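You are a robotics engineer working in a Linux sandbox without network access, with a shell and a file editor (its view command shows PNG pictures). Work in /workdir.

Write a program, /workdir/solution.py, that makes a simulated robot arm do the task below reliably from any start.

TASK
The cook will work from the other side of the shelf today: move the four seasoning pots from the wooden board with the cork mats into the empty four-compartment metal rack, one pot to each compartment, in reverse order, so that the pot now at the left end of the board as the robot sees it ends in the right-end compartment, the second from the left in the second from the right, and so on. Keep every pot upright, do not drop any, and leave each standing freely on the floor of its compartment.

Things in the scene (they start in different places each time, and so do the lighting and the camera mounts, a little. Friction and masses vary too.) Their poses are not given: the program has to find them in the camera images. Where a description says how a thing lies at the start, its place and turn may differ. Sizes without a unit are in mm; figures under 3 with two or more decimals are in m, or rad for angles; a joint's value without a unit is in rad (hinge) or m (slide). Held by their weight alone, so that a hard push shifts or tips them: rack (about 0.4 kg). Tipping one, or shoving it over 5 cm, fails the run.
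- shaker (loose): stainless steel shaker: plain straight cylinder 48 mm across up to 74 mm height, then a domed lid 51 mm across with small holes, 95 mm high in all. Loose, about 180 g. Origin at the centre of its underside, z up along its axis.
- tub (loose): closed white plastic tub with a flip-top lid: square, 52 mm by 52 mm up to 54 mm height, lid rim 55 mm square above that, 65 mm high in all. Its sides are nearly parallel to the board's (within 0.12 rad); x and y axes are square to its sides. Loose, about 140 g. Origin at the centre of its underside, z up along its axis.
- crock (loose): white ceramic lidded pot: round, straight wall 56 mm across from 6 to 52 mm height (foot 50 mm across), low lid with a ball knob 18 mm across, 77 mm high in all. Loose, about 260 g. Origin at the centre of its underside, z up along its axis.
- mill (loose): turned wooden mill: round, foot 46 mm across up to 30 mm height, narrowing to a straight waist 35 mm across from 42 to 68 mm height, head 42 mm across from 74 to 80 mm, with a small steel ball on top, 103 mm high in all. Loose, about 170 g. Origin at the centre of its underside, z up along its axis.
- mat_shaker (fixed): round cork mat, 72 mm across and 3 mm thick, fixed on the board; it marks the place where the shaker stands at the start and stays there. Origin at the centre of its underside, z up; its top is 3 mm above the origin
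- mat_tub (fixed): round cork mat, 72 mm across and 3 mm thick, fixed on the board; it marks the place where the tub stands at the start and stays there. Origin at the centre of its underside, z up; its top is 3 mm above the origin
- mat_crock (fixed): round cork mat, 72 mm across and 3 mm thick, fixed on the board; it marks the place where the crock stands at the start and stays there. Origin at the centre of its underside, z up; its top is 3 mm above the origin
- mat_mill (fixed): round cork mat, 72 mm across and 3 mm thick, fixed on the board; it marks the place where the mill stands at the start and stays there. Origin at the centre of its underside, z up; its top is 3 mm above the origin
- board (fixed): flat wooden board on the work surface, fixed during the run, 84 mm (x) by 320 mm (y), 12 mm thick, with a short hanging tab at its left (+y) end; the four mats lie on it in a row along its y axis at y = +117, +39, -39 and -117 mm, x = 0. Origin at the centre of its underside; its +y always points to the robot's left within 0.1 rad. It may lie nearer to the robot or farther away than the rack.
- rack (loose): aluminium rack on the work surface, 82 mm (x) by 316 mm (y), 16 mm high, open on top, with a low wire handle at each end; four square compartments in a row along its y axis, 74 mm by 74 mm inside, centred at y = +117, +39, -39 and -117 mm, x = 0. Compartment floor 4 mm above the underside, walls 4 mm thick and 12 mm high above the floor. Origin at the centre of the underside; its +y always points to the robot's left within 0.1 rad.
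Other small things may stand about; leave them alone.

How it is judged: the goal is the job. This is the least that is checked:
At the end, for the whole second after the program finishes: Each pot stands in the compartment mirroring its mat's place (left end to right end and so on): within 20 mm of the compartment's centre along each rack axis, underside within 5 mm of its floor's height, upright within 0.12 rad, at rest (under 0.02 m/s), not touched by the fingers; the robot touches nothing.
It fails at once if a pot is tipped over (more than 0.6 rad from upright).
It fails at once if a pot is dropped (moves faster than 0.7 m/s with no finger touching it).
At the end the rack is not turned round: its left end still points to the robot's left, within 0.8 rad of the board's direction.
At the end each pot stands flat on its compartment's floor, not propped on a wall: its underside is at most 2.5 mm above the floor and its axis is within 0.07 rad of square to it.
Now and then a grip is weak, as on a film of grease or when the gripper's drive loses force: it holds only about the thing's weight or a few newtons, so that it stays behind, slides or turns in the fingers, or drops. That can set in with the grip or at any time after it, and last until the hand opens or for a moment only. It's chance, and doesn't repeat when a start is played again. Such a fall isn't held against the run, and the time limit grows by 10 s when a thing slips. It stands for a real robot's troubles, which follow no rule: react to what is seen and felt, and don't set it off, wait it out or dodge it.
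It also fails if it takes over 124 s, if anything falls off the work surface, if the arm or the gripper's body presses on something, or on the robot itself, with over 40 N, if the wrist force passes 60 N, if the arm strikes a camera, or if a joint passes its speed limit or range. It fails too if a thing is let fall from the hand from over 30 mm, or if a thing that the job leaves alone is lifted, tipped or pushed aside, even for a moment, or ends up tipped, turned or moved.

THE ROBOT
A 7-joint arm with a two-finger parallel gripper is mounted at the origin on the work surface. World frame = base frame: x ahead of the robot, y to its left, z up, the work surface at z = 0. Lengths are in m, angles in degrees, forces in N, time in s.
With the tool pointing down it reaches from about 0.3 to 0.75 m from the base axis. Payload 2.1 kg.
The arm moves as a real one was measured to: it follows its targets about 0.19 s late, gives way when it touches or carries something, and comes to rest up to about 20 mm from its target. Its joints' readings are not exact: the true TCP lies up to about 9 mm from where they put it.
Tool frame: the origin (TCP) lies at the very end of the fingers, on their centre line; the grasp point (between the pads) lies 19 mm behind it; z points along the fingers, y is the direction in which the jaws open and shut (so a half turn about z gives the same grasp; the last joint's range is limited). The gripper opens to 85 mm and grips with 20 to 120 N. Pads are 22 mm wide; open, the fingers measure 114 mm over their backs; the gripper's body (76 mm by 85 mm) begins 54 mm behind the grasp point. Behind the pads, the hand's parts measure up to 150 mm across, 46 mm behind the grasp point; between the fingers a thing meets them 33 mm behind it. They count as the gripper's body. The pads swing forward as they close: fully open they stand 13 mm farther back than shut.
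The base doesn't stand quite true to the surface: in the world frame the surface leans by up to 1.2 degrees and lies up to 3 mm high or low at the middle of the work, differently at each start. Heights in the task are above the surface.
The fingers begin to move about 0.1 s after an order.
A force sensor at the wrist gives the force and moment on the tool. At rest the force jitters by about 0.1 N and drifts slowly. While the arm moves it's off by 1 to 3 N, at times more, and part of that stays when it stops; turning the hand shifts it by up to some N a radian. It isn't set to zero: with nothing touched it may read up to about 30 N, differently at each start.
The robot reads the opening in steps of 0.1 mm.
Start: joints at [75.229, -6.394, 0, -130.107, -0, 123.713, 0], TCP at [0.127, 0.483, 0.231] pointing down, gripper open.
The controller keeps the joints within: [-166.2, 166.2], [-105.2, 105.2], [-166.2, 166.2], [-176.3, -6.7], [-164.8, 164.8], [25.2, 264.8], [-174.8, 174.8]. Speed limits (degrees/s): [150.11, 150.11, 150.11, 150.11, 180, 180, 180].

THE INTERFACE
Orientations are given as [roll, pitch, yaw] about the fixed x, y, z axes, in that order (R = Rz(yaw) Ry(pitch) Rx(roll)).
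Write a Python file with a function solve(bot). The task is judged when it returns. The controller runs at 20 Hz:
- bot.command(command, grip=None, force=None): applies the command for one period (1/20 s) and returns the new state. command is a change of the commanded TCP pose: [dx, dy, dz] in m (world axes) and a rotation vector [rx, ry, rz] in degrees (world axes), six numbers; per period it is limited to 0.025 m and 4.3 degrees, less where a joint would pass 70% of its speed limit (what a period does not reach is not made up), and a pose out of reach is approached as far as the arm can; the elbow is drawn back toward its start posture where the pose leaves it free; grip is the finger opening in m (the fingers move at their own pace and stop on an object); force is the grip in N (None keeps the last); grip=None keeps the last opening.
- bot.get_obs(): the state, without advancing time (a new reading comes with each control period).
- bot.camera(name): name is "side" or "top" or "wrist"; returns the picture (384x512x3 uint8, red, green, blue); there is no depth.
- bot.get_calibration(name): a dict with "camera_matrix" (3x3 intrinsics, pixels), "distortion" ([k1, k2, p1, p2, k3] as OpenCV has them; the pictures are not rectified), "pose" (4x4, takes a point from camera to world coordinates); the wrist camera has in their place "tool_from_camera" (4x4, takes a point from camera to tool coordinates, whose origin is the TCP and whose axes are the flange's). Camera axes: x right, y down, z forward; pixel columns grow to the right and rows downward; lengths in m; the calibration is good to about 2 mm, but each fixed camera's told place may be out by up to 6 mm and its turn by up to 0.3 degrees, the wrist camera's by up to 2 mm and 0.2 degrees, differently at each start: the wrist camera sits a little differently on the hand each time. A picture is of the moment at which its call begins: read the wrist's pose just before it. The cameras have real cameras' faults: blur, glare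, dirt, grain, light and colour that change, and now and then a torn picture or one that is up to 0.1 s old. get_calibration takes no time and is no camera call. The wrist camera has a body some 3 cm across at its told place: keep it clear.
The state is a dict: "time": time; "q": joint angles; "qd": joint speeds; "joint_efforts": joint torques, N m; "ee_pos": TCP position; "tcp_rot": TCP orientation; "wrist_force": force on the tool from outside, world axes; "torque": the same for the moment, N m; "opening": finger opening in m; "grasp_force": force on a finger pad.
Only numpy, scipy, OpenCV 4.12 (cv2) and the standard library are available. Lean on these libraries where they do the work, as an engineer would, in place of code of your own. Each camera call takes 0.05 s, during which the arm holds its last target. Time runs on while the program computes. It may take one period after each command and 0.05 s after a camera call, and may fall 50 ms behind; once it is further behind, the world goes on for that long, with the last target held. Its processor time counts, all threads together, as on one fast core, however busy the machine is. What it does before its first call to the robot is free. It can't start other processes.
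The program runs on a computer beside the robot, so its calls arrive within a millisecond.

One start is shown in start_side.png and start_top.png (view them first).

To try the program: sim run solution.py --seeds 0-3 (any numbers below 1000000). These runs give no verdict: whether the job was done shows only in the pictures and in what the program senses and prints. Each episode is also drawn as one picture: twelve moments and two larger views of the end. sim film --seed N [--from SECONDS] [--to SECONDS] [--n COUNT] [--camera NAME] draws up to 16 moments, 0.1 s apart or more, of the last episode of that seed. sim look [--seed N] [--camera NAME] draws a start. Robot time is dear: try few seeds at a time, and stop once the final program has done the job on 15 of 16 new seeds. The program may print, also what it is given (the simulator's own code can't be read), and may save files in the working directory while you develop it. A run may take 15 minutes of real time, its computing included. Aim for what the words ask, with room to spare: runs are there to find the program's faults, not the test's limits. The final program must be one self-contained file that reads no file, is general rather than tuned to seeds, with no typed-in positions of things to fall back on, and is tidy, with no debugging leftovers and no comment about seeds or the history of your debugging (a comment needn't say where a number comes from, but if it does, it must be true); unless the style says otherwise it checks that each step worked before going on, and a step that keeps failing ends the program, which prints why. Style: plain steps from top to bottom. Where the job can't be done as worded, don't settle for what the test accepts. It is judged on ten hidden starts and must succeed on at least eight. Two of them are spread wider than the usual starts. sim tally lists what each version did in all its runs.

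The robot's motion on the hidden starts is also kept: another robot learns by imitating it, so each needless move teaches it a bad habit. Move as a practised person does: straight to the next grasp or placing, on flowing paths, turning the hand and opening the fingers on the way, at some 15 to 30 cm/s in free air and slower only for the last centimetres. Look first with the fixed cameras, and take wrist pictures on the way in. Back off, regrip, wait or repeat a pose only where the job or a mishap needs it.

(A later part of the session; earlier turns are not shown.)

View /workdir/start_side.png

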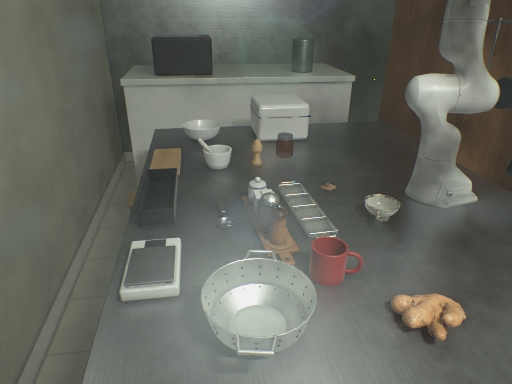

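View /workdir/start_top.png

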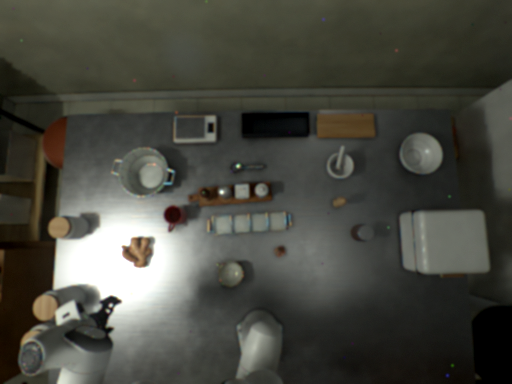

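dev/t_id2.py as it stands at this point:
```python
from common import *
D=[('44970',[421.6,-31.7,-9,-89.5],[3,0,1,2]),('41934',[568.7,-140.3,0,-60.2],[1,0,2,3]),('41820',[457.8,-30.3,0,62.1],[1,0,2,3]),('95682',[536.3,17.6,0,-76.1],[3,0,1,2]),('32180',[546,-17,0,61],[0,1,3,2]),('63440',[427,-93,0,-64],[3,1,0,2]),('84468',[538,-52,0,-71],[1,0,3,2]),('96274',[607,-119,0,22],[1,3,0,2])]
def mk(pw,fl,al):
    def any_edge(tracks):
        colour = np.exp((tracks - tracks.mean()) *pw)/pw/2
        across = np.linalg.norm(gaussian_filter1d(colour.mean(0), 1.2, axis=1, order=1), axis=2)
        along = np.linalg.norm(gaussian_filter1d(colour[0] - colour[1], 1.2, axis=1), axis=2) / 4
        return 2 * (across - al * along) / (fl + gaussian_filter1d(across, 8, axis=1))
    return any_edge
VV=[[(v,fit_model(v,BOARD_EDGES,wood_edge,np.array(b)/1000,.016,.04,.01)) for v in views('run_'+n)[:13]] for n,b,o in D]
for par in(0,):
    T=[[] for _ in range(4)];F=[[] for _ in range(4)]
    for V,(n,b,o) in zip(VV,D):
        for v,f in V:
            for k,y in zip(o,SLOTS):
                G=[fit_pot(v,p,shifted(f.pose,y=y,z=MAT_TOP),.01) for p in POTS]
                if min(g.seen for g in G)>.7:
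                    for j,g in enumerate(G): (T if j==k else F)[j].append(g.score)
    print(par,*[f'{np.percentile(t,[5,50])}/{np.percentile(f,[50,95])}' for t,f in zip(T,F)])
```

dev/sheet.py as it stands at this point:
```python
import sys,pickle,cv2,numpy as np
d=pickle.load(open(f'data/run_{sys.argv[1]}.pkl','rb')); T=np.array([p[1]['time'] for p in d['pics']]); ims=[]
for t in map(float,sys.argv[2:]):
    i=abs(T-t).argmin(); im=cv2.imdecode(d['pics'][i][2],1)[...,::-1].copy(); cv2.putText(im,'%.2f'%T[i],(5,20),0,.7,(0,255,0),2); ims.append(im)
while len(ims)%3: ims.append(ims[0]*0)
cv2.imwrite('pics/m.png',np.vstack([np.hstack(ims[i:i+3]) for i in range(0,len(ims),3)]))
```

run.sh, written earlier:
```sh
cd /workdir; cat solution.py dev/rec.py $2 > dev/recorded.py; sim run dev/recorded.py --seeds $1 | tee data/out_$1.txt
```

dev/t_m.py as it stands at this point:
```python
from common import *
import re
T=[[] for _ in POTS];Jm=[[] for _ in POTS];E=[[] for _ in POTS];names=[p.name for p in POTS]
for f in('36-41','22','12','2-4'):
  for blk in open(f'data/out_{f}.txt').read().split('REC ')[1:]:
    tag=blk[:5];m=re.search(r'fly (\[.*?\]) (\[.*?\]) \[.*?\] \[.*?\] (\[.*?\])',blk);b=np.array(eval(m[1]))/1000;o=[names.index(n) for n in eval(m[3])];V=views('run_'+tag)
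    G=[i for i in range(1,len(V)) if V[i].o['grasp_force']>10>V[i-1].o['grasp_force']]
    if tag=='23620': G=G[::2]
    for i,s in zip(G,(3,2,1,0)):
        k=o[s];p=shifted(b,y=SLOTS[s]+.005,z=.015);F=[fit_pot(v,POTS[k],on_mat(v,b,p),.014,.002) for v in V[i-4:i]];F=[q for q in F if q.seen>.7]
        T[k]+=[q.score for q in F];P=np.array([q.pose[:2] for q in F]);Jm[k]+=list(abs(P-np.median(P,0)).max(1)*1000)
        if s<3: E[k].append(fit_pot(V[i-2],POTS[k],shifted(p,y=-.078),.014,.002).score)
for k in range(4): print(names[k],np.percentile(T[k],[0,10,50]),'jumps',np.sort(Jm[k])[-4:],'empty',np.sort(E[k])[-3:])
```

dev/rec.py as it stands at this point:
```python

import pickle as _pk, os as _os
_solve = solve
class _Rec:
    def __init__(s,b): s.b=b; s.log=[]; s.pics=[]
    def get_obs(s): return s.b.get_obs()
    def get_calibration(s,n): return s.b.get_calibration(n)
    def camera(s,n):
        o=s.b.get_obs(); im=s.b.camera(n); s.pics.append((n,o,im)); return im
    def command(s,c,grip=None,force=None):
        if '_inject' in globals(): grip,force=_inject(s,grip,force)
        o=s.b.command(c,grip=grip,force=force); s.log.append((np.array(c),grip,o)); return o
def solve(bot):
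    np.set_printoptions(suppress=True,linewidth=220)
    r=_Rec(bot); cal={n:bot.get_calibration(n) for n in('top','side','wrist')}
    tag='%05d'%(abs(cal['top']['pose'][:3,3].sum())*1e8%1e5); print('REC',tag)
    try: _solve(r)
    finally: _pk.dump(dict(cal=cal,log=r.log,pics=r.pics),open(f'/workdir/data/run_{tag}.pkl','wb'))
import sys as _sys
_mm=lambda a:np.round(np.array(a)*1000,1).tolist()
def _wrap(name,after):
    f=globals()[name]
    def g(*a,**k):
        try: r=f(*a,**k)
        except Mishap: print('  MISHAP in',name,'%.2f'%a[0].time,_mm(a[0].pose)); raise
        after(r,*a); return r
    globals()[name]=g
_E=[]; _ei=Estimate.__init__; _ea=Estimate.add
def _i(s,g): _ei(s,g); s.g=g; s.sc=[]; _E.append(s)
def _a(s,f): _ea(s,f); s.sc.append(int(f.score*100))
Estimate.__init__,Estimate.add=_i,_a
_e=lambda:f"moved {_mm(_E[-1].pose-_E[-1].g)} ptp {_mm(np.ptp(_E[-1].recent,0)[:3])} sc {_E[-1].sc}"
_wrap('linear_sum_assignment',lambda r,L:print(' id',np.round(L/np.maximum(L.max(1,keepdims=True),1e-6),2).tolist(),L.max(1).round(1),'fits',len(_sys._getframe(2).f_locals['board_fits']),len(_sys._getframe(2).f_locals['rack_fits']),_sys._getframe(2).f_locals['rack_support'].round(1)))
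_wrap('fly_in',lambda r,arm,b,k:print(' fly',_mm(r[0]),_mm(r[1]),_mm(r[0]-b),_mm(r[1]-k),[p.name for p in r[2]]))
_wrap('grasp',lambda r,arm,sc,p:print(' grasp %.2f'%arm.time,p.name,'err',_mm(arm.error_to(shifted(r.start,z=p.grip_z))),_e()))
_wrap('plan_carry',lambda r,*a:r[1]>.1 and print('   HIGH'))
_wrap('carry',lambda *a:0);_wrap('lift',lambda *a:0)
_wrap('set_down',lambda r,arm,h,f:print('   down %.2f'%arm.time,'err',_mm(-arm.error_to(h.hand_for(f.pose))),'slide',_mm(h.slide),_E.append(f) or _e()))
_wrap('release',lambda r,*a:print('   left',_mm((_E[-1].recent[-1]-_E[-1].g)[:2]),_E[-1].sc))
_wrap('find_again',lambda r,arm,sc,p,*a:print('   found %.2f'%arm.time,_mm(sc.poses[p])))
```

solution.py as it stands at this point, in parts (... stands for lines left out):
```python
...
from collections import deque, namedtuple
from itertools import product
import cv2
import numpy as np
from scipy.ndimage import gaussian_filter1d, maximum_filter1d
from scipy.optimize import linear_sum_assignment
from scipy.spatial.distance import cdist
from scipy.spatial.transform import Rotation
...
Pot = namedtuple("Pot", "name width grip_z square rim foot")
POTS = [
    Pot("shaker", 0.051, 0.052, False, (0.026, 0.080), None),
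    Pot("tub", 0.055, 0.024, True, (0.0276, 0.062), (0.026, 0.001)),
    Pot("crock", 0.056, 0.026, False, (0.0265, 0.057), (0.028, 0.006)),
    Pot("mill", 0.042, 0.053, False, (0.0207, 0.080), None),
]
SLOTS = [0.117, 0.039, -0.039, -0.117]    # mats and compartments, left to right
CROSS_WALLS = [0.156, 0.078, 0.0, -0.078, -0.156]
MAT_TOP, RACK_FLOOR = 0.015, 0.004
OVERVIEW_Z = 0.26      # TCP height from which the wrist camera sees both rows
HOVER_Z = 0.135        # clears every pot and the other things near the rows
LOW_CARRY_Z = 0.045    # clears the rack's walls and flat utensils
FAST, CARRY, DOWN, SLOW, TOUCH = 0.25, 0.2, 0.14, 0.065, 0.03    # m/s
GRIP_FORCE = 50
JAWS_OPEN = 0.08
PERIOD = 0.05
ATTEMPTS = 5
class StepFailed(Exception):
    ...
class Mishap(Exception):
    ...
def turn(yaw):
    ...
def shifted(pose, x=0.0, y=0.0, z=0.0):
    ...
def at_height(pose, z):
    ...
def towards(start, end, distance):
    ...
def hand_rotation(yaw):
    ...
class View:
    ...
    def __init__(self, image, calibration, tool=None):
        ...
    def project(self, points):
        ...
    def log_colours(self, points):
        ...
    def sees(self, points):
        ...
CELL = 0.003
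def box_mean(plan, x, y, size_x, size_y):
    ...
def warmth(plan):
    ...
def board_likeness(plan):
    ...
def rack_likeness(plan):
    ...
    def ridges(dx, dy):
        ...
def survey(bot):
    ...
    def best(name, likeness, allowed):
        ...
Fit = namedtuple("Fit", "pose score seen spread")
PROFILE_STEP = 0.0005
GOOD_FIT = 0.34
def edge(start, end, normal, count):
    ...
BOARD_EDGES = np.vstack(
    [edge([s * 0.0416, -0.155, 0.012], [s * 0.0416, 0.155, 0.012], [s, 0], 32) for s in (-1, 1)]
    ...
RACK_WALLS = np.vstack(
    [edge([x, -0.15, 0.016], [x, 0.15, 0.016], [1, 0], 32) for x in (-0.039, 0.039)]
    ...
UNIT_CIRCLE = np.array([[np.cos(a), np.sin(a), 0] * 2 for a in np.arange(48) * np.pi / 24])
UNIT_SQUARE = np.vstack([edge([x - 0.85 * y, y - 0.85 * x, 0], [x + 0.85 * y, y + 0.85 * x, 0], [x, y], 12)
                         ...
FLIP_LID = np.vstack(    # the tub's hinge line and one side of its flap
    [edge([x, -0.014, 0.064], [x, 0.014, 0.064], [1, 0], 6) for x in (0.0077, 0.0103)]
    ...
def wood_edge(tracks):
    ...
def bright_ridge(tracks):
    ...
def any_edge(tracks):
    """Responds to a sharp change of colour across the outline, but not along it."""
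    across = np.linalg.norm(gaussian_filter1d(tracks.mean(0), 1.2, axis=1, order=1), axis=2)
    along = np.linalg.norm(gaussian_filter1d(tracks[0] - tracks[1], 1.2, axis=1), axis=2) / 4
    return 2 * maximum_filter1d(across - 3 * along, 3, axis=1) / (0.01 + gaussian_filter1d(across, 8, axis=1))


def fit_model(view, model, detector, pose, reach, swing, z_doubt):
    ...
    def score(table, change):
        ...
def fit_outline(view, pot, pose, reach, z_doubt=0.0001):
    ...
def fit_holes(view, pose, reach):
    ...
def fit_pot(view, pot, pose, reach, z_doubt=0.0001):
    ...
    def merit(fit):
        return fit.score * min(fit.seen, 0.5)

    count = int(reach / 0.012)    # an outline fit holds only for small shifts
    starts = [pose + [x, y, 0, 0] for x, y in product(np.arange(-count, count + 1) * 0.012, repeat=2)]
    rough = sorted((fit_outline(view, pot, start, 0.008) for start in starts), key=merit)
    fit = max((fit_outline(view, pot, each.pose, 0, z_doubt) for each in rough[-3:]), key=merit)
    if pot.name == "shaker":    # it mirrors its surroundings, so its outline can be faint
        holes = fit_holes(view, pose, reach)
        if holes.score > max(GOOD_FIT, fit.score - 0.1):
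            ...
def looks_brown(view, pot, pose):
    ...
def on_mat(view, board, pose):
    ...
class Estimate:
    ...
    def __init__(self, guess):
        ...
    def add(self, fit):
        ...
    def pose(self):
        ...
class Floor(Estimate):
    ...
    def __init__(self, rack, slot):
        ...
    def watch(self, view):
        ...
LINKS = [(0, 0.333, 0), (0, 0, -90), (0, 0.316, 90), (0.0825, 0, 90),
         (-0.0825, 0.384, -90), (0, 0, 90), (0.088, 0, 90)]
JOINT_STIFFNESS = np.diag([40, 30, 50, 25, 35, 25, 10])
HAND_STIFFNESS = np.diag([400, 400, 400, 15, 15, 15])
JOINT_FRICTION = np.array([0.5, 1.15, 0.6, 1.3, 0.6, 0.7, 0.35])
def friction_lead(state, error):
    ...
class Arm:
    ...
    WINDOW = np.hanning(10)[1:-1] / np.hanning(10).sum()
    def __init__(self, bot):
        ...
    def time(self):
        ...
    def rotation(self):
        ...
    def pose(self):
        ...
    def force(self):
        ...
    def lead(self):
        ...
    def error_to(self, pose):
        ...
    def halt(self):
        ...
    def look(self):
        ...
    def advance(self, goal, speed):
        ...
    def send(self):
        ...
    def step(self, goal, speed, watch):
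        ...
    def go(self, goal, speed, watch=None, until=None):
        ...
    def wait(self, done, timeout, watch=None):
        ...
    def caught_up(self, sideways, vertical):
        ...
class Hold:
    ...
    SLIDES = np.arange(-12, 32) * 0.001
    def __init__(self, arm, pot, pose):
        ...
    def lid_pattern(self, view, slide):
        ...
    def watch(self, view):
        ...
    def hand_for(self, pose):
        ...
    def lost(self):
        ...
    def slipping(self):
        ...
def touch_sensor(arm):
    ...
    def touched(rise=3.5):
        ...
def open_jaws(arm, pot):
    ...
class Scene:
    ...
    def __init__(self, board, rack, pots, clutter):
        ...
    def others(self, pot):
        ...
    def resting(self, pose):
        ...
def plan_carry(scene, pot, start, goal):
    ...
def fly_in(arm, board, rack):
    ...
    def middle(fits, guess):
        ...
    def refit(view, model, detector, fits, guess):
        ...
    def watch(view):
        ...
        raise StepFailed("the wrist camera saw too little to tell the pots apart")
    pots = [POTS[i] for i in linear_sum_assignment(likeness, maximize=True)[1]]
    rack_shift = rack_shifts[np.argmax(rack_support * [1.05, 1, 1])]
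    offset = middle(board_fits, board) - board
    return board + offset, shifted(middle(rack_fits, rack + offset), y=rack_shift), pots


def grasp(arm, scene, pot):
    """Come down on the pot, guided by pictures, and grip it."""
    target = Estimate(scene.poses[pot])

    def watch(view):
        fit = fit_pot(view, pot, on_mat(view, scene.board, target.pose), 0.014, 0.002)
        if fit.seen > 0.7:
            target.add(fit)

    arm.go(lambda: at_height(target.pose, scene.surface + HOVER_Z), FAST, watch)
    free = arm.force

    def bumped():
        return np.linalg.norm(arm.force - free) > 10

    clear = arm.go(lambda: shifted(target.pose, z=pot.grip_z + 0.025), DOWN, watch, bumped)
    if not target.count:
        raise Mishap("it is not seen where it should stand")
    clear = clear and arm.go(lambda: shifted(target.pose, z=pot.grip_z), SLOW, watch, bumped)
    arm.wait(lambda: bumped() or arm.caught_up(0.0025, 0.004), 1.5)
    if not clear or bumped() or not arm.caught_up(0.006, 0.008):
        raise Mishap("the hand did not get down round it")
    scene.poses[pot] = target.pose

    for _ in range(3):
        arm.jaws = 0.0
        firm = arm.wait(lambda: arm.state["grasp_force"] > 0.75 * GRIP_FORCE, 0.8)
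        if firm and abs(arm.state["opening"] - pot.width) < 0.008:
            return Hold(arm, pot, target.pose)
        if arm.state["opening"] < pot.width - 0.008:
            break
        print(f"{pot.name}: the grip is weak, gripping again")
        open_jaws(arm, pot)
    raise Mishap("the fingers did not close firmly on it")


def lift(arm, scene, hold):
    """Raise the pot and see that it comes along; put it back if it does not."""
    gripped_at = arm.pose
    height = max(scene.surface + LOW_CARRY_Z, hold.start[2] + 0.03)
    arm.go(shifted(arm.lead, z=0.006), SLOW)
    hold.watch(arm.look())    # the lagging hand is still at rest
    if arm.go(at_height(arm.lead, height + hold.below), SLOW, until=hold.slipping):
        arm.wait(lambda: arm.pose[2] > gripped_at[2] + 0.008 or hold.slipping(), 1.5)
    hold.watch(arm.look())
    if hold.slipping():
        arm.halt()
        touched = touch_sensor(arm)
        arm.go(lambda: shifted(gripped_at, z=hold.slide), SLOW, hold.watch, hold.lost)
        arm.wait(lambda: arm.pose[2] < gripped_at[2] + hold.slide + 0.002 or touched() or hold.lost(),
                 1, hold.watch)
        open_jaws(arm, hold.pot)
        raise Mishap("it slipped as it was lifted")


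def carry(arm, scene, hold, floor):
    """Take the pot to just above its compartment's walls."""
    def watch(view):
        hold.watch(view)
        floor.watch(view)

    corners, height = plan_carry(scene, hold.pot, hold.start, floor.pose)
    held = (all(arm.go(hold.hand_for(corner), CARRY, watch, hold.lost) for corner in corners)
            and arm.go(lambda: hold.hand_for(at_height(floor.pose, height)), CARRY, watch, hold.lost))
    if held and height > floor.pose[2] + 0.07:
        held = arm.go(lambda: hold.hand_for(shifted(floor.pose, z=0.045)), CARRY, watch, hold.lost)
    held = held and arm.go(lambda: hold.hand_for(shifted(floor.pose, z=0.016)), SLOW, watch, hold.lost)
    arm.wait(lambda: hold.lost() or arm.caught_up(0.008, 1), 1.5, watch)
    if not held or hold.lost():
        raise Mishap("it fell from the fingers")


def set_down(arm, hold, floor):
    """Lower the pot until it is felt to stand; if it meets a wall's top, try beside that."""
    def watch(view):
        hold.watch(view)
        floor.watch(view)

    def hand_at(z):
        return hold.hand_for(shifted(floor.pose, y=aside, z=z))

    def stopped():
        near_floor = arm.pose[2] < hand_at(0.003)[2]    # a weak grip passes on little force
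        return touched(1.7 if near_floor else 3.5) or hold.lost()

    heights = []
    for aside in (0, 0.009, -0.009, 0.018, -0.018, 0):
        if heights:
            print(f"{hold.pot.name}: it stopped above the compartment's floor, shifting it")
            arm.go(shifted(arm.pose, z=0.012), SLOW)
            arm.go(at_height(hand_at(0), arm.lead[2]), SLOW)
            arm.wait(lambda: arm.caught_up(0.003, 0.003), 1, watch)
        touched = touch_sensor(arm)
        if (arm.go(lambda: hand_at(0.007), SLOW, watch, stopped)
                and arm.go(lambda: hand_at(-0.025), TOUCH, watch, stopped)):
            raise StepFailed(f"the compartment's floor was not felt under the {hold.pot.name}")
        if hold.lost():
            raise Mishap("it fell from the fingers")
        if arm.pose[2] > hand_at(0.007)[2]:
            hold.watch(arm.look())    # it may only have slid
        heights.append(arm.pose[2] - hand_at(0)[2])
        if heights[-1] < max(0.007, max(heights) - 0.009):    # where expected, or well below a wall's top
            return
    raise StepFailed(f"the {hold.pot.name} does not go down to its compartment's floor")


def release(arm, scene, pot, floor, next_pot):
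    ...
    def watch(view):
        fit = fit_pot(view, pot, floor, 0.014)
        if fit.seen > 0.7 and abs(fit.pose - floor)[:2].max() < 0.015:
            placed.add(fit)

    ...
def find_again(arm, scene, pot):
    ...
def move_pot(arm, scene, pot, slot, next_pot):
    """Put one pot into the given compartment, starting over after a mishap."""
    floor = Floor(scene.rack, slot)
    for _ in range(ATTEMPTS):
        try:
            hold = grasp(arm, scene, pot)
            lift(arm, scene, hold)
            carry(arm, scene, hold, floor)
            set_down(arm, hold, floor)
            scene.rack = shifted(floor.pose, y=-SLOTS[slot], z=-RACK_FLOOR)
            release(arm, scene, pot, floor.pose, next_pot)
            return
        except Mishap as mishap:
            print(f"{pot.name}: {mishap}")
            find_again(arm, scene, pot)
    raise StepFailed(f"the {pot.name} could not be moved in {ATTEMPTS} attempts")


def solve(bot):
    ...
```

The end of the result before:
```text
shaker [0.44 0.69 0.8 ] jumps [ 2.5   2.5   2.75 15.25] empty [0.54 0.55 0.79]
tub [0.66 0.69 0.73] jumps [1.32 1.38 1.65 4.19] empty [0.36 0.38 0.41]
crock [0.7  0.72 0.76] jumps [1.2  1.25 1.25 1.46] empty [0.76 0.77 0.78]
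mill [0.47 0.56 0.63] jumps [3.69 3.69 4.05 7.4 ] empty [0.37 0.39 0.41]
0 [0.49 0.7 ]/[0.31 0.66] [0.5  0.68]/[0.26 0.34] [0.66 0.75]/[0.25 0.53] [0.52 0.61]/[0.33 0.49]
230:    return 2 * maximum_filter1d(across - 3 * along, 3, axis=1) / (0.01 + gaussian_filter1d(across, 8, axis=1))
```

```bash
cd /workdir; export OMP_NUM_THREADS=1; sed -i 's|2 \* maximum_filter1d(across - 3 \* along, 3, axis=1)|2 * (across - 3 * along)|; s|max(GOOD_FIT, fit.score - 0.1)|np.clip(fit.score, 0.42, 0.55)|' solution.py; python3 dev/t_m.py; python3 dev/t_id2.py
cat > dev/t_br.py <<'E'
exec(open('/workdir/dev/t_m.py').read().replace("E[k].append(fit_pot(V[i-2],POTS[k],shifted(p,y=-.078),.014,.002).score)","E[k].append((looks_brown(V[i-2],POTS[k],F[-1].pose),looks_brown(V[i-2],POTS[k],shifted(p,y=-.078))))").split('for k in range(4)')[0]);print([np.mean(e,0) for e in E])
E
python3 dev/t_br.py
```

```text
shaker [0.42 0.69 0.8 ] jumps [ 2.5   2.5   2.75 15.25] empty [0.42 0.44 0.63]
tub [0.55 0.64 0.69] jumps [1.44 1.45 1.58 4.46] empty [0.31 0.33 0.37]
crock [0.64 0.67 0.73] jumps [1.   1.03 1.13 1.37] empty [0.71 0.73 0.74]
mill [0.35 0.46 0.55] jumps [ 1.11  1.58  1.67 10.36] empty [0.31 0.32 0.33]
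0 [0.49 0.7 ]/[0.26 0.59] [0.47 0.66]/[0.21 0.28] [0.61 0.72]/[0.21 0.44] [0.42 0.52]/[0.27 0.39]
[array([0., 1.]), array([0., 1.]), array([0., 1.]), array([0.78, 0.89])]
```

```bash
cd /workdir; cat > dev/inj2.py <<'E'

_hi=Hold.__init__;_off=[0.017,-0.019,0,0,0,0,0,0]
def _h(s,*a):
    _hi(s,*a); s.ahead+=_off.pop(0)
Hold.__init__=_h
E
sh dev/run.sh 27 dev/inj2.py | cut -c1-170
```

```text
seed 27: ran (33.81 s, 0.31 s of it while the program computed)
  peaks (forces smoothed over 0.04 s; joint_speed as a share of its limit): {'wrist_N': 9.71, 'joint_speed': 0.33}
  printed:
    REC 21006
     id [[0.51, 0.31, 1.0, 0.47], [0.35, 1.0, 0.31, 0.27], [1.0, 0.31, 0.5, 0.51], [0.59, 0.45, 0.59, 1.0]] [1.7 3.9 4.3 1.7] fits 8 9 [2.2 1.4 1.1]
     fly [691.8, -63.6, 0.0, -32.2] [546.2, -69.9, 3.4, -54.8] [-1.5, -12.7, 0.0, 27.8] [-1.7, -0.7, 3.4, 5.2] ['crock', 'tub', 'shaker', 'mill']
     grasp 5.90 mill err [0.8, -0.9, 3.8, -2.9, -4.2, -5.6] moved [-0.2, 2.8, -1.7, 0.0] ptp [0.3, 0.2, 2.1] sc [66, 51, 56, 57]
       down 9.15 err [-1.7, 1.1, 6.2, 2.2, 5.3, -8.5] slide 0.0 moved [2.3, 6.4, -1.3, 4.3] ptp [0.2, 0.4, 0.7] sc [41, 44, 63, 63, 62, 60]
       left [11.1, 6.4] [37, 31, 32]
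     grasp 12.30 shaker err [0.0, 0.5, -0.6, 2.7, -0.9, -7.6] moved [-6.0, 4.8, 1.1, 0.0] ptp [0.5, 2.0, 0.3] sc [73, 80, 77, 59, 70, 73]
    shaker: it stopped above the compartment's floor, shifting it
    shaker: it stopped above the compartment's floor, shifting it
       down 18.10 err [-3.1, -10.4, -1.5, -1.8, 9.6, -5.5] slide 0.0 moved [-0.8, -0.3, -1.2, -4.4] ptp [0.9, 0.3, 1.9] sc [57, 56, 60, 56, 74, 76, 76, 77, 77, 78, 78, 78
       left [-0.5, 6.5] [71, 76, 77]
     grasp 21.10 tub err [1.0, 0.0, 1.4, 0.9, -3.2, -6.4] moved [-2.5, 10.0, 1.5, -110.2] ptp [0.2, 1.6, 1.3] sc [66, 71, 73, 73, 73, 70]
       down 24.05 err [-0.7, 0.3, -1.9, -1.1, 4.7, -8.9] slide 0.0 moved [-1.6, -0.1, -1.1, -1.7] ptp [0.2, 0.6, 0.5] sc [57, 60, 59, 61, 61, 59, 58]
       left [-1.0, -2.5] [59, 65, 67]
     grasp 27.45 crock err [0.1, -0.3, -0.2, -3.3, -0.8, -3.0] moved [0.9, 4.0, 2.7, 0.0] ptp [0.6, 1.0, 2.8] sc [65, 72, 62, 60]
       down 31.30 err [-2.0, -0.3, -2.0, -2.3, 6.1, 5.2] slide 0.0 moved [-1.3, -0.3, -0.6, -10.1] ptp [0.0, 0.3, 0.0] sc [69, 68, 68, 66, 64, 62, 64, 60]
       left [-2.1, -1.6] [65, 69]
    All four pots stand in the rack in reverse order.
seed 27 drawn, picture: /workdir/pics/film_26_27.png
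1 run
```

```bash
cd /workdir; python3 dev/sheet.py 21006 9.0 10 10.2 10.4 19.0 19.4
```

View /workdir/pics/m.png

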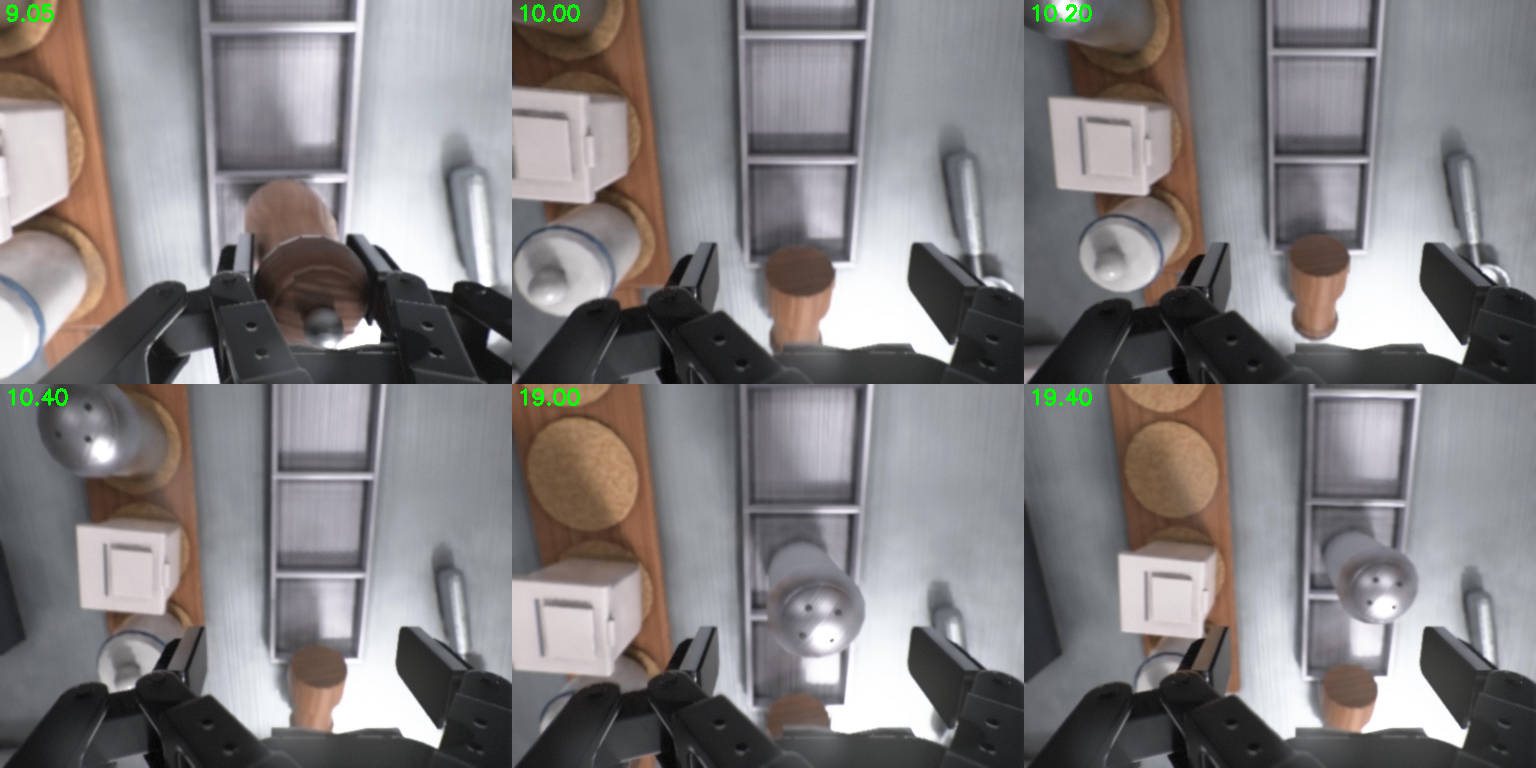

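```bash
cd /workdir; python3 - <<'E'
s=open('solution.py').read()
def rep(a,b):
    global s
    assert a in s,a
    s=s.replace(a,b)
rep('''    for aside in (0, 0.009, -0.009, 0.018, -0.018, 0):''','''    for aside in (0, 0.009, -0.009, 0, 0.018, -0.018, 0):''')
rep('''        if arm.pose[2] > hand_at(0.007)[2]:''','''        allowed = 0.0045 if len(heights) < 3 else 0.007    # more, once it is no lower to either side
        if arm.pose[2] > hand_at(allowed)[2]:''')
rep("max(0.007, max(heights)","max(allowed, max(heights)")
rep("        if fit.seen > 0.7 and abs(fit.pose - floor)","        if fit.score > 0.4 and fit.seen > 0.7 and abs(fit.pose - floor)")
open('solution.py','w').write(s)
E
sh dev/run.sh 27 dev/inj2.py | cut -c1-130
```

```text
seed 27: ran (35.77 s, 0.22 s of it while the program computed)
  peaks (forces smoothed over 0.04 s; joint_speed as a share of its limit): {'wrist_N': 9.58, 'joint_speed': 0.37}
  printed:
    REC 21006
     id [[0.63, 0.3, 1.0, 0.48], [0.36, 1.0, 0.34, 0.25], [1.0, 0.34, 0.55, 0.52], [0.52, 0.5, 0.44, 1.0]] [1.7 3.8 3.8 1.1] fits 
     fly [692.3, -64.9, 2.6, -31.3] [547.8, -69.9, 3.4, -53.5] [-1.0, -14.0, 2.6, 28.7] [-0.1, -0.7, 3.4, 6.5] ['crock', 'tub', 's
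     grasp 5.82 mill err [1.1, -0.7, 3.9, -3.1, -4.6, -5.2] moved [-0.8, 4.0, -3.2, 0.0] ptp [0.2, 0.5, 0.8] sc [64, 62, 46, 53, 5
    mill: it stopped above the compartment's floor, shifting it
       down 10.82 err [-1.0, 9.6, -2.5, 0.3, 6.5, 2.2] slide 0.0 moved [2.2, 4.5, -1.7, -5.4] ptp [0.3, 0.5, 0.3] sc [39, 43, 63, 
       left [-0.4, -10.1] [64, 58, 58]
     grasp 13.92 shaker err [0.2, 0.2, 0.0, 2.7, -1.6, -3.4] moved [-6.5, 6.5, -1.6, 0.0] ptp [1.0, 1.5, 0.6] sc [80, 76, 60, 69, 
    shaker: it stopped above the compartment's floor, shifting it
    shaker: it stopped above the compartment's floor, shifting it
       down 19.82 err [-3.0, -9.6, -1.3, -1.7, 9.1, -6.0] slide 0.0 moved [-0.9, 0.6, -0.9, 0.9] ptp [0.1, 0.9, 0.8] sc [63, 60, 5
       left [-0.5, 7.0] [72, 75, 77]
     grasp 22.87 tub err [0.6, 0.3, 0.8, 0.7, -1.6, -5.6] moved [-3.0, 11.6, -0.9, -112.6] ptp [0.3, 1.8, 0.7] sc [67, 71, 72, 72,
       down 25.82 err [-0.8, 0.4, -2.0, -0.7, 4.9, -13.8] slide 0.0 moved [-1.8, 0.1, -0.7, 1.1] ptp [0.1, 0.4, 0.4] sc [57, 60, 5
       left [-1.1, -2.5] [60, 65, 67]
     grasp 29.37 crock err [0.1, -0.3, 0.3, -3.1, -0.7, -2.7] moved [0.6, 6.0, 0.2, 0.0] ptp [0.6, 1.3, 1.3] sc [60, 68, 71, 60, 5
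       down 33.22 err [-2.3, -0.5, -1.9, -2.4, 6.0, 4.1] slide 0.0 moved [-1.3, -0.2, -0.8, -10.9] ptp [0.4, 0.5, 0.4] sc [70, 68,
       left [-2.6, -2.4] [64, 69]
    All four pots stand in the rack in reverse order.
seed 27 drawn, picture: /workdir/pics/film_27_27.png
1 run
```

```bash
cd /workdir; grep -n -i "dbg\|seed" solution.py; awk 'length>120' solution.py; sim run solution.py --seeds 1000-1007
```

```text
seed 1000: ran (37.27 s, 0.42 s of it while the program computed)
  peaks (forces smoothed over 0.04 s; joint_speed as a share of its limit): {'wrist_N': 7.59, 'joint_speed': 0.38}
  printed:
    tub: it slipped as it was lifted
    All four pots stand in the rack in reverse order.
seed 1001: ran (33.28 s, 0.13 s of it while the program computed)
  peaks (forces smoothed over 0.04 s; joint_speed as a share of its limit): {'wrist_N': 8.13, 'joint_speed': 0.35}
  printed:
    All four pots stand in the rack in reverse order.
seed 1002: ran (30.92 s, 0.12 s of it while the program computed)
  peaks (forces smoothed over 0.04 s; joint_speed as a share of its limit): {'wrist_N': 8.98, 'joint_speed': 0.34}
  printed:
    All four pots stand in the rack in reverse order.
seed 1003: ran (34.06 s, 0.16 s of it while the program computed)
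  peaks (forces smoothed over 0.04 s; joint_speed as a share of its limit): {'wrist_N': 9.52, 'joint_speed': 0.28}
  printed:
    mill: it slipped as it was lifted
    All four pots stand in the rack in reverse order.
seed 1004: ran (30.38 s, 0.18 s of it while the program computed)
  peaks (forces smoothed over 0.04 s; joint_speed as a share of its limit): {'wrist_N': 8.47, 'joint_speed': 0.34}
  printed:
    All four pots stand in the rack in reverse order.
seed 1005: ran (31.92 s, 0.12 s of it while the program computed)
  peaks (forces smoothed over 0.04 s; joint_speed as a share of its limit): {'wrist_N': 6.47, 'joint_speed': 0.35}
  printed:
    All four pots stand in the rack in reverse order.
seed 1006: ran (36.59 s, 0.14 s of it while the program computed)
  peaks (forces smoothed over 0.04 s; joint_speed as a share of its limit): {'wrist_N': 7.92, 'joint_speed': 0.38}
  printed:
    mill: it slipped as it was lifted
    All four pots stand in the rack in reverse order.
seed 1007: ran (30.51 s, 0.11 s of it while the program computed)
  peaks (forces smoothed over 0.04 s; joint_speed as a share of its limit): {'wrist_N': 12.89, 'joint_speed': 0.3}
  printed:
    All four pots stand in the rack in reverse order.
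seed 1000 drawn, picture: /workdir/pics/film_35_1000.png
seed 1001 drawn, picture: /workdir/pics/film_35_1001.png
seed 1002 drawn, picture: /workdir/pics/film_35_1002.png
seed 1003 drawn, picture: /workdir/pics/film_35_1003.png
seed 1004 drawn, picture: /workdir/pics/film_35_1004.png
seed 1005 drawn, picture: /workdir/pics/film_35_1005.png
seed 1006 drawn, picture: /workdir/pics/film_35_1006.png
seed 1007 drawn, picture: /workdir/pics/film_35_1007.png
8 run
```

```bash
cd /workdir; python3 -c "
import cv2,numpy as np
cv2.imwrite('pics/m.png',np.vstack([cv2.imread(f'pics/film_35_{s}.png')[:675] for s in(1000,1003,1006)]))"; sim tally | tail -3
```

View /workdir/pics/m.png

```text
version 13, dev/recorded.py: 1 runs, on seeds 27; peak wrist force 10 N, highest fall 2 mm, largest shift of a thing to be left alone 0 mm
version 14, dev/recorded.py: 1 runs, on seeds 27; peak wrist force 10 N, highest fall 0 mm, largest shift of a thing to be left alone 0 mm
version 15, solution.py as it stands: 8 runs, on seeds 1000-1007; peak wrist force 13 N, highest fall 0 mm, largest shift of a thing to be left alone 0 mm
```

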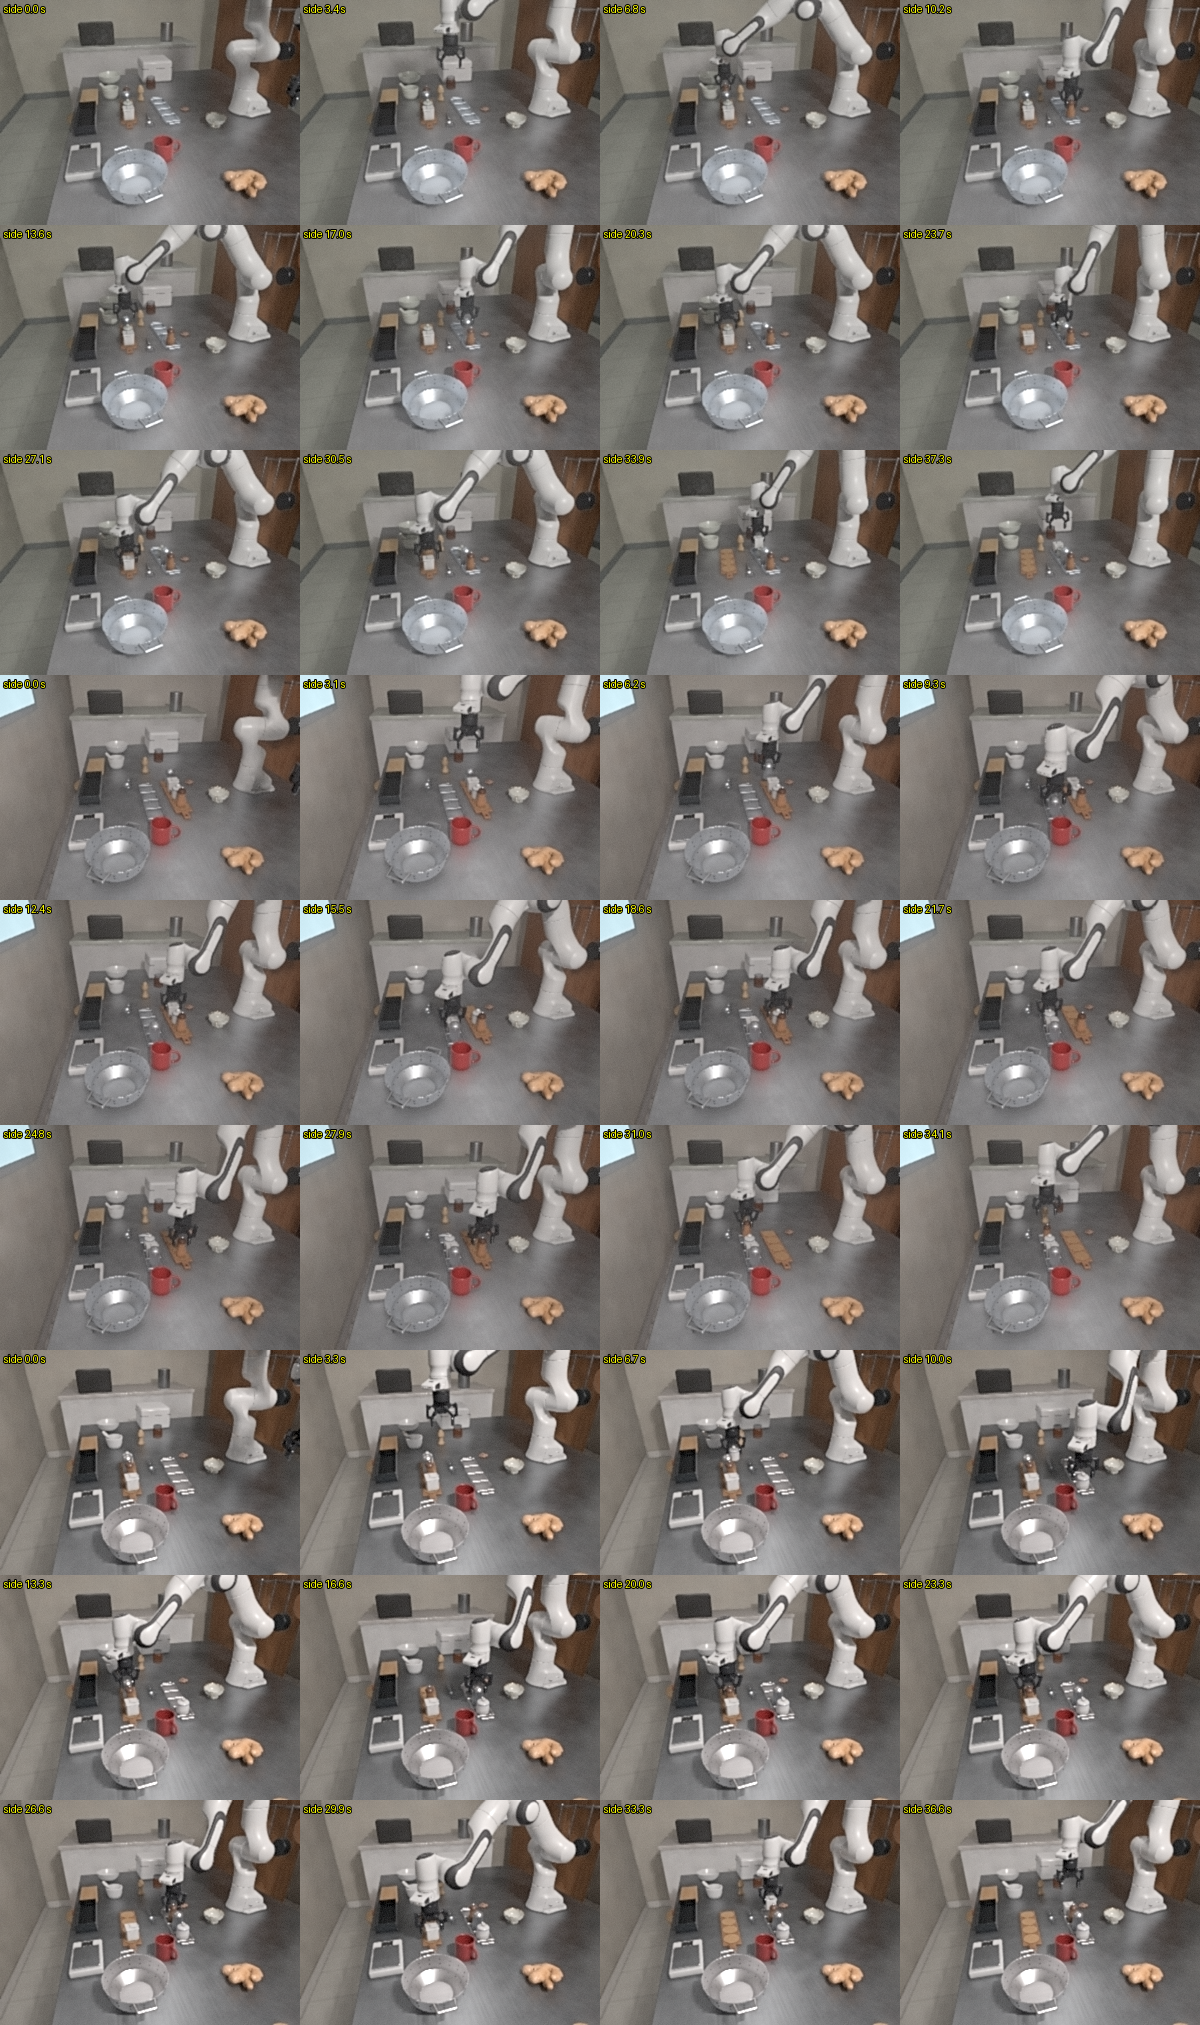

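```bash
cd /workdir; F=""; for a in "1000 26.9 28.0" "1003 24.8 25.9" "1006 20.1 21.2"; do set -- $a; F="$F $(sim film --seed $1 --from $2 --to $3 --n 12 --camera wrist | awk '{print $2}')"; done; python3 -c "
import cv2,numpy as np,sys
cv2.imwrite('pics/m.png',np.vstack([cv2.imread(f) for f in sys.argv[1:]]))" $F
```

View /workdir/pics/m.png

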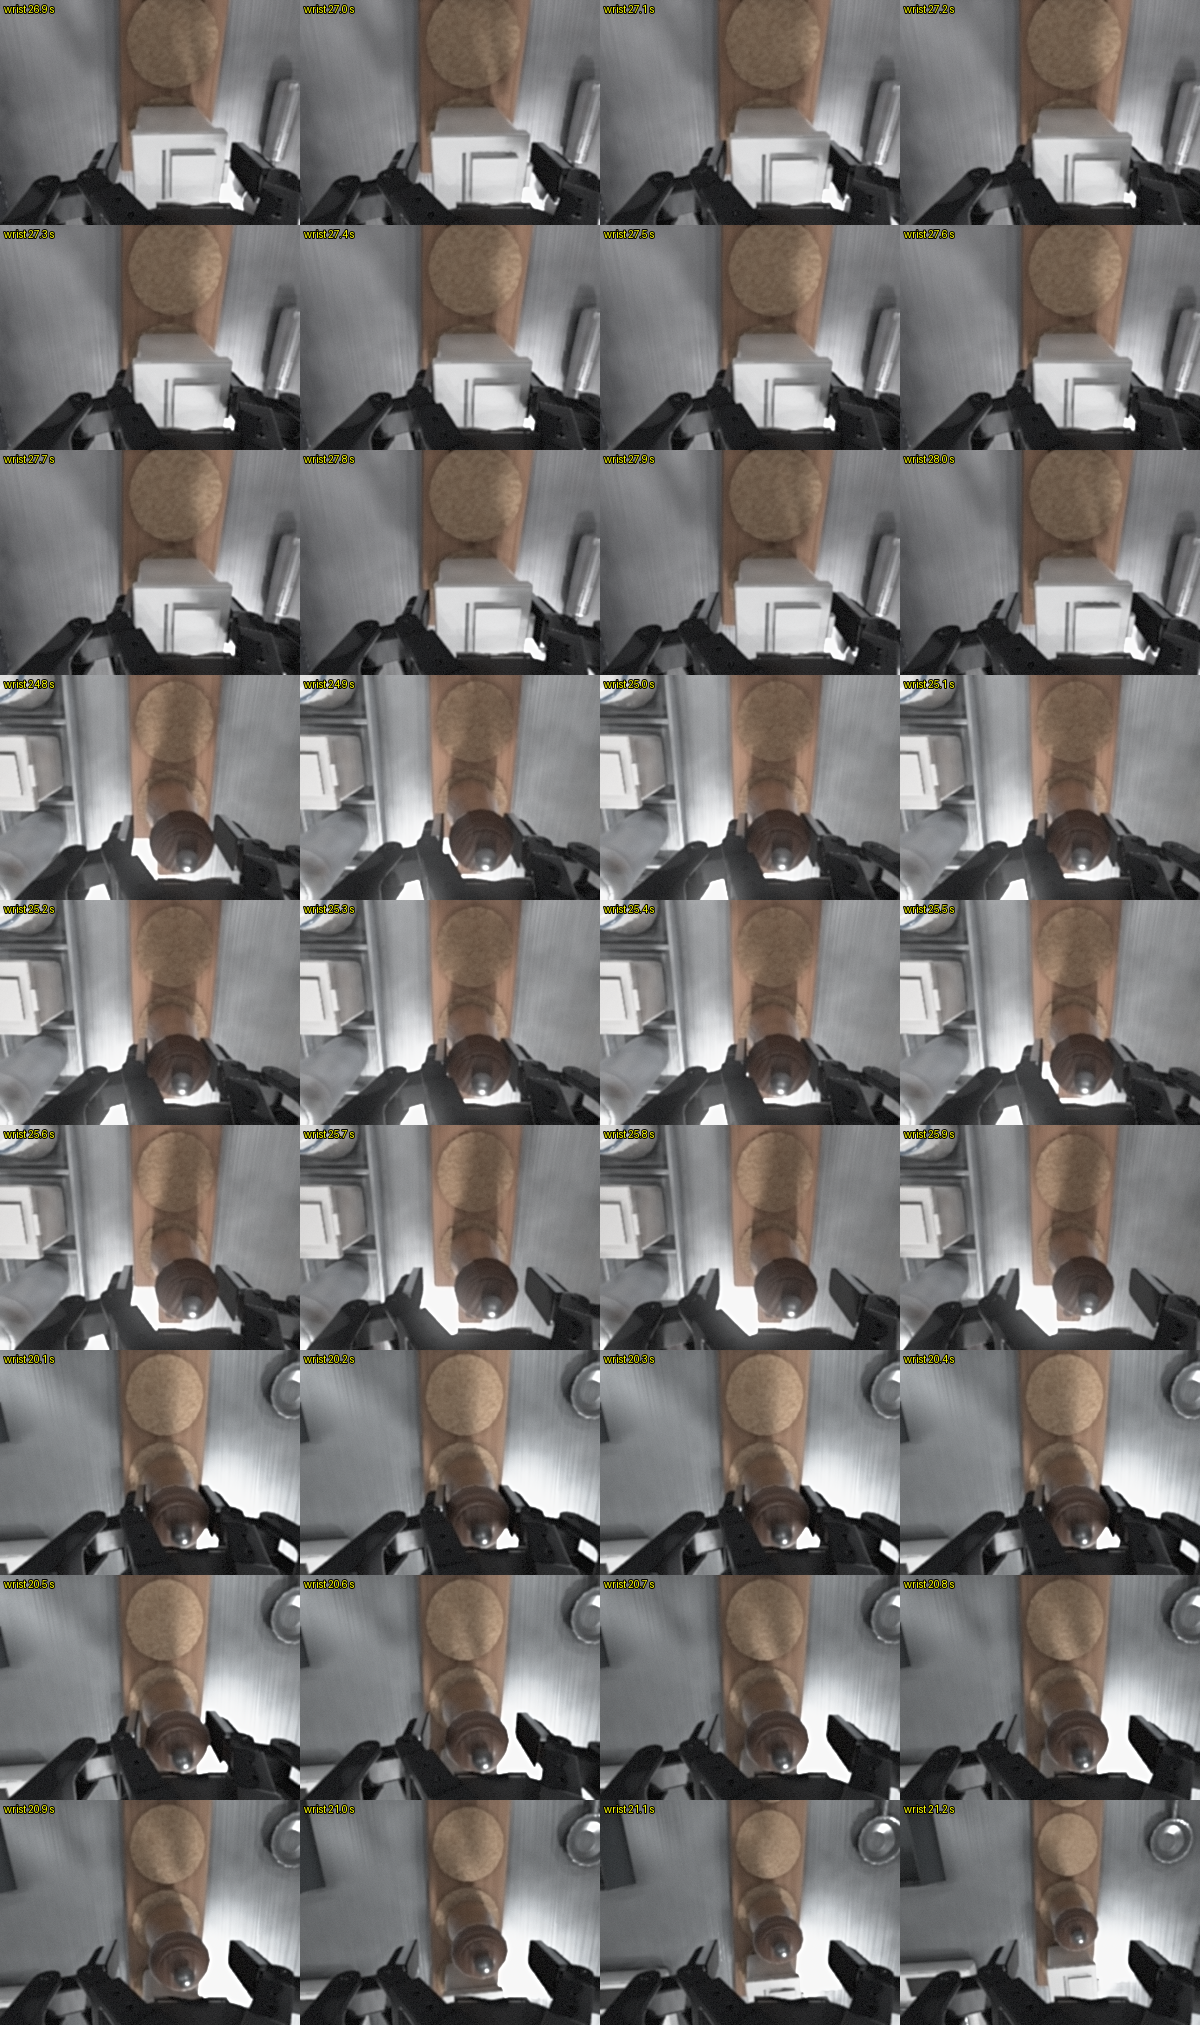

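```bash
cd /workdir; python3 - <<'E'
import pickle,glob,numpy as np
m=[]
for f in glob.glob('data/run_*.pkl'):
    L=pickle.load(open(f,'rb'))['log'];g=np.array([l[2]['grasp_force'] for l in L])
    m+=[round(float(g[i:i+7].min())) for i in range(1,len(g)) if g[i]>37.5>=g[i-1]]
print(len(m),sorted(m)[:10])
s=open('solution.py').read()
def rep(a,b):
    global s
    assert a in s,a
    s=s.replace(a,b)
rep('''def grasp(arm, scene, pot):
    """Come down on the pot, guided by pictures, and grip it."""''','''def approach(arm, scene, pot):
    """Bring the open fingers down round the pot, guided by pictures."""''')
a=s.index('    for _ in range(3):\n        arm.jaws = 0.0');b=s.index('def carry(')
s=s[:a]+'''
def pick_up(arm, scene, pot):
    """Grip and lift the pot; if the grip is weak, put it back and grip again on the spot."""
    grip_pose = arm.lead
    for _ in range(3):
        arm.jaws = 0.0
        firm = arm.wait(lambda: arm.state["grasp_force"] > 0.75 * GRIP_FORCE, 0.8)
        excess = arm.state["opening"] - pot.width
        if excess < -0.008 or firm and excess > 0.008:
            raise Mishap("the fingers did not close to its width")
        hold = Hold(arm, pot, scene.poses[pot])
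        if firm and lift(arm, scene, hold):
            return hold
        print(f"{pot.name}: weak grip ({arm.state['grasp_force']:.0f} N, slid {hold.slide * 1000:.0f} mm)")
        arm.halt()
        if firm and hold.lost():
            raise Mishap("it slipped out as it was lifted")
        touched = touch_sensor(arm)
        arm.go(lambda: shifted(grip_pose, z=hold.slide), SLOW, hold.watch)
        arm.wait(lambda: arm.pose[2] < grip_pose[2] + hold.slide + 0.002 or touched(), 1, hold.watch)
        open_jaws(arm, pot)
        arm.go(grip_pose, SLOW)
        arm.wait(lambda: arm.caught_up(0.0025, 0.004), 1)
    raise Mishap("the grip stays weak")


def lift(arm, scene, hold):
    """Start raising the pot to carrying height. True once it is seen and felt to come along."""
    risen = arm.pose[2] + 0.008
    height = max(scene.surface + LOW_CARRY_Z, hold.start[2] + 0.03)
    arm.go(shifted(arm.lead, z=0.006), SLOW)
    hold.watch(arm.look())    # the lagging hand is still at rest
    if arm.go(at_height(arm.lead, height + hold.below), SLOW, until=hold.slipping):
        arm.wait(lambda: arm.pose[2] > risen or hold.slipping(), 1.5)
    hold.watch(arm.look())
    return arm.pose[2] > risen and not hold.slipping()


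'''+s[b:]
rep('''            hold = grasp(arm, scene, pot)
            lift(arm, scene, hold)
''','''            approach(arm, scene, pot)
            hold = pick_up(arm, scene, pot)
''')
rep('''    if arm.go(at_height(arm.lead, height + hold.below), SLOW, until=hold.slipping):
        arm.wait(lambda: arm.pose[2] > risen or hold.slipping(), 1.5)
    hold.watch(arm.look())
    return arm.pose[2] > risen and not hold.slipping()''','''    steady = (arm.go(at_height(arm.lead, height + hold.below), SLOW, until=hold.slipping)
              and arm.wait(lambda: arm.pose[2] > risen or hold.slipping(), 1.5))
    hold.watch(arm.look())
    return steady and not hold.slipping()''')
open('solution.py','w').write(s)
s=open('dev/rec.py').read();rep("_wrap('grasp'","_wrap('pick_up'");open('dev/rec.py','w').write(s)
E
cat > dev/inj3.py <<'E'

_sl=Hold.slipping;_H=[]
def _s(s):
    if s not in _H: _H.append(s);s.t0=s.arm.time
    n=_H.index(s)
    return _sl(s) or (n%2==0 and s.arm.time-s.t0>[.05,.45,.2,.5][n//2%4])
Hold.slipping=_s
E
sh dev/run.sh 1003 dev/inj3.py | cut -c1-110
```

```text
55 [50, 50, 50, 50, 50, 50, 50, 50, 50, 50]
seed 1003: ran (34.5 s, 0.2 s of it while the program computed)
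  peaks (forces smoothed over 0.04 s; joint_speed as a share of its limit): {'wrist_N': 10.67, 'joint_speed': 
  printed:
    REC 29542
     id [[0.44, 0.33, 0.34, 1.0], [0.8, 0.35, 1.0, 0.47], [0.3, 1.0, 0.24, 0.29], [1.0, 0.32, 0.47, 0.39]] [4.
     fly [441.6, 35.3, -3.6, 39.9] [575.0, 79.0, 2.4, 26.6] [2.0, -11.0, -3.6, 9.9] [1.3, 1.6, 2.4, -3.4] ['mi
    shaker: weak grip (52 N, slid 0 mm)
     grasp 6.85 shaker err [-0.0, 0.6, -9.3, 1.7, -0.9, -0.2] moved [-9.5, 8.5, 0.4, 0.0] ptp [0.5, 1.0, 0.9] 
       down 10.25 err [-1.3, 0.2, -3.1, 0.5, 2.7, -8.4] slide 0.0 moved [1.2, 1.4, -0.0, 4.1] ptp [0.3, 2.3, 0
       left [0.5, 1.5] [74, 80, 80]
     grasp 14.30 tub err [-2.1, -0.7, -9.4, -1.2, 3.8, -1.8] moved [-3.5, 3.8, 1.5, -79.1] ptp [0.4, 1.4, 0.6]
       down 16.80 err [-0.7, 0.6, -0.6, 1.9, 2.5, 0.1] slide 0.0 moved [-1.9, -0.2, -2.5, -0.4] ptp [0.5, 0.4,
       left [0.9, -1.0] [65, 66, 71]
     grasp 20.75 crock err [-0.1, 1.0, -10.4, 2.1, -0.7, -4.3] moved [-3.4, 6.4, 2.3, 0.0] ptp [0.7, 1.4, 0.9]
       down 22.90 err [-1.9, 1.2, -1.8, -2.9, 4.3, 1.3] slide 0.0 moved [-2.0, -0.3, 0.6, 1.7] ptp [0.2, 0.6, 
       left [0.2, -0.4] [62, 65, 68]
    mill: weak grip (50 N, slid 0 mm)
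    mill: weak grip (22 N, slid 0 mm)
     grasp 29.40 mill err [-2.9, 0.2, -11.5, 0.8, 5.3, -1.0] moved [2.9, 2.7, 2.7, 0.0] ptp [0.3, 0.8, 1.9] sc
       down 32.15 err [-3.3, 0.9, -2.8, -0.7, 7.2, -2.9] slide 0.0 moved [-1.6, -0.2, 0.6, 1.2] ptp [0.2, 0.5,
       left [-3.6, -1.8] [53, 56]
    All four pots stand in the rack in reverse order.
seed 1003 drawn, picture: /workdir/pics/film_36_1003.png
1 run
```

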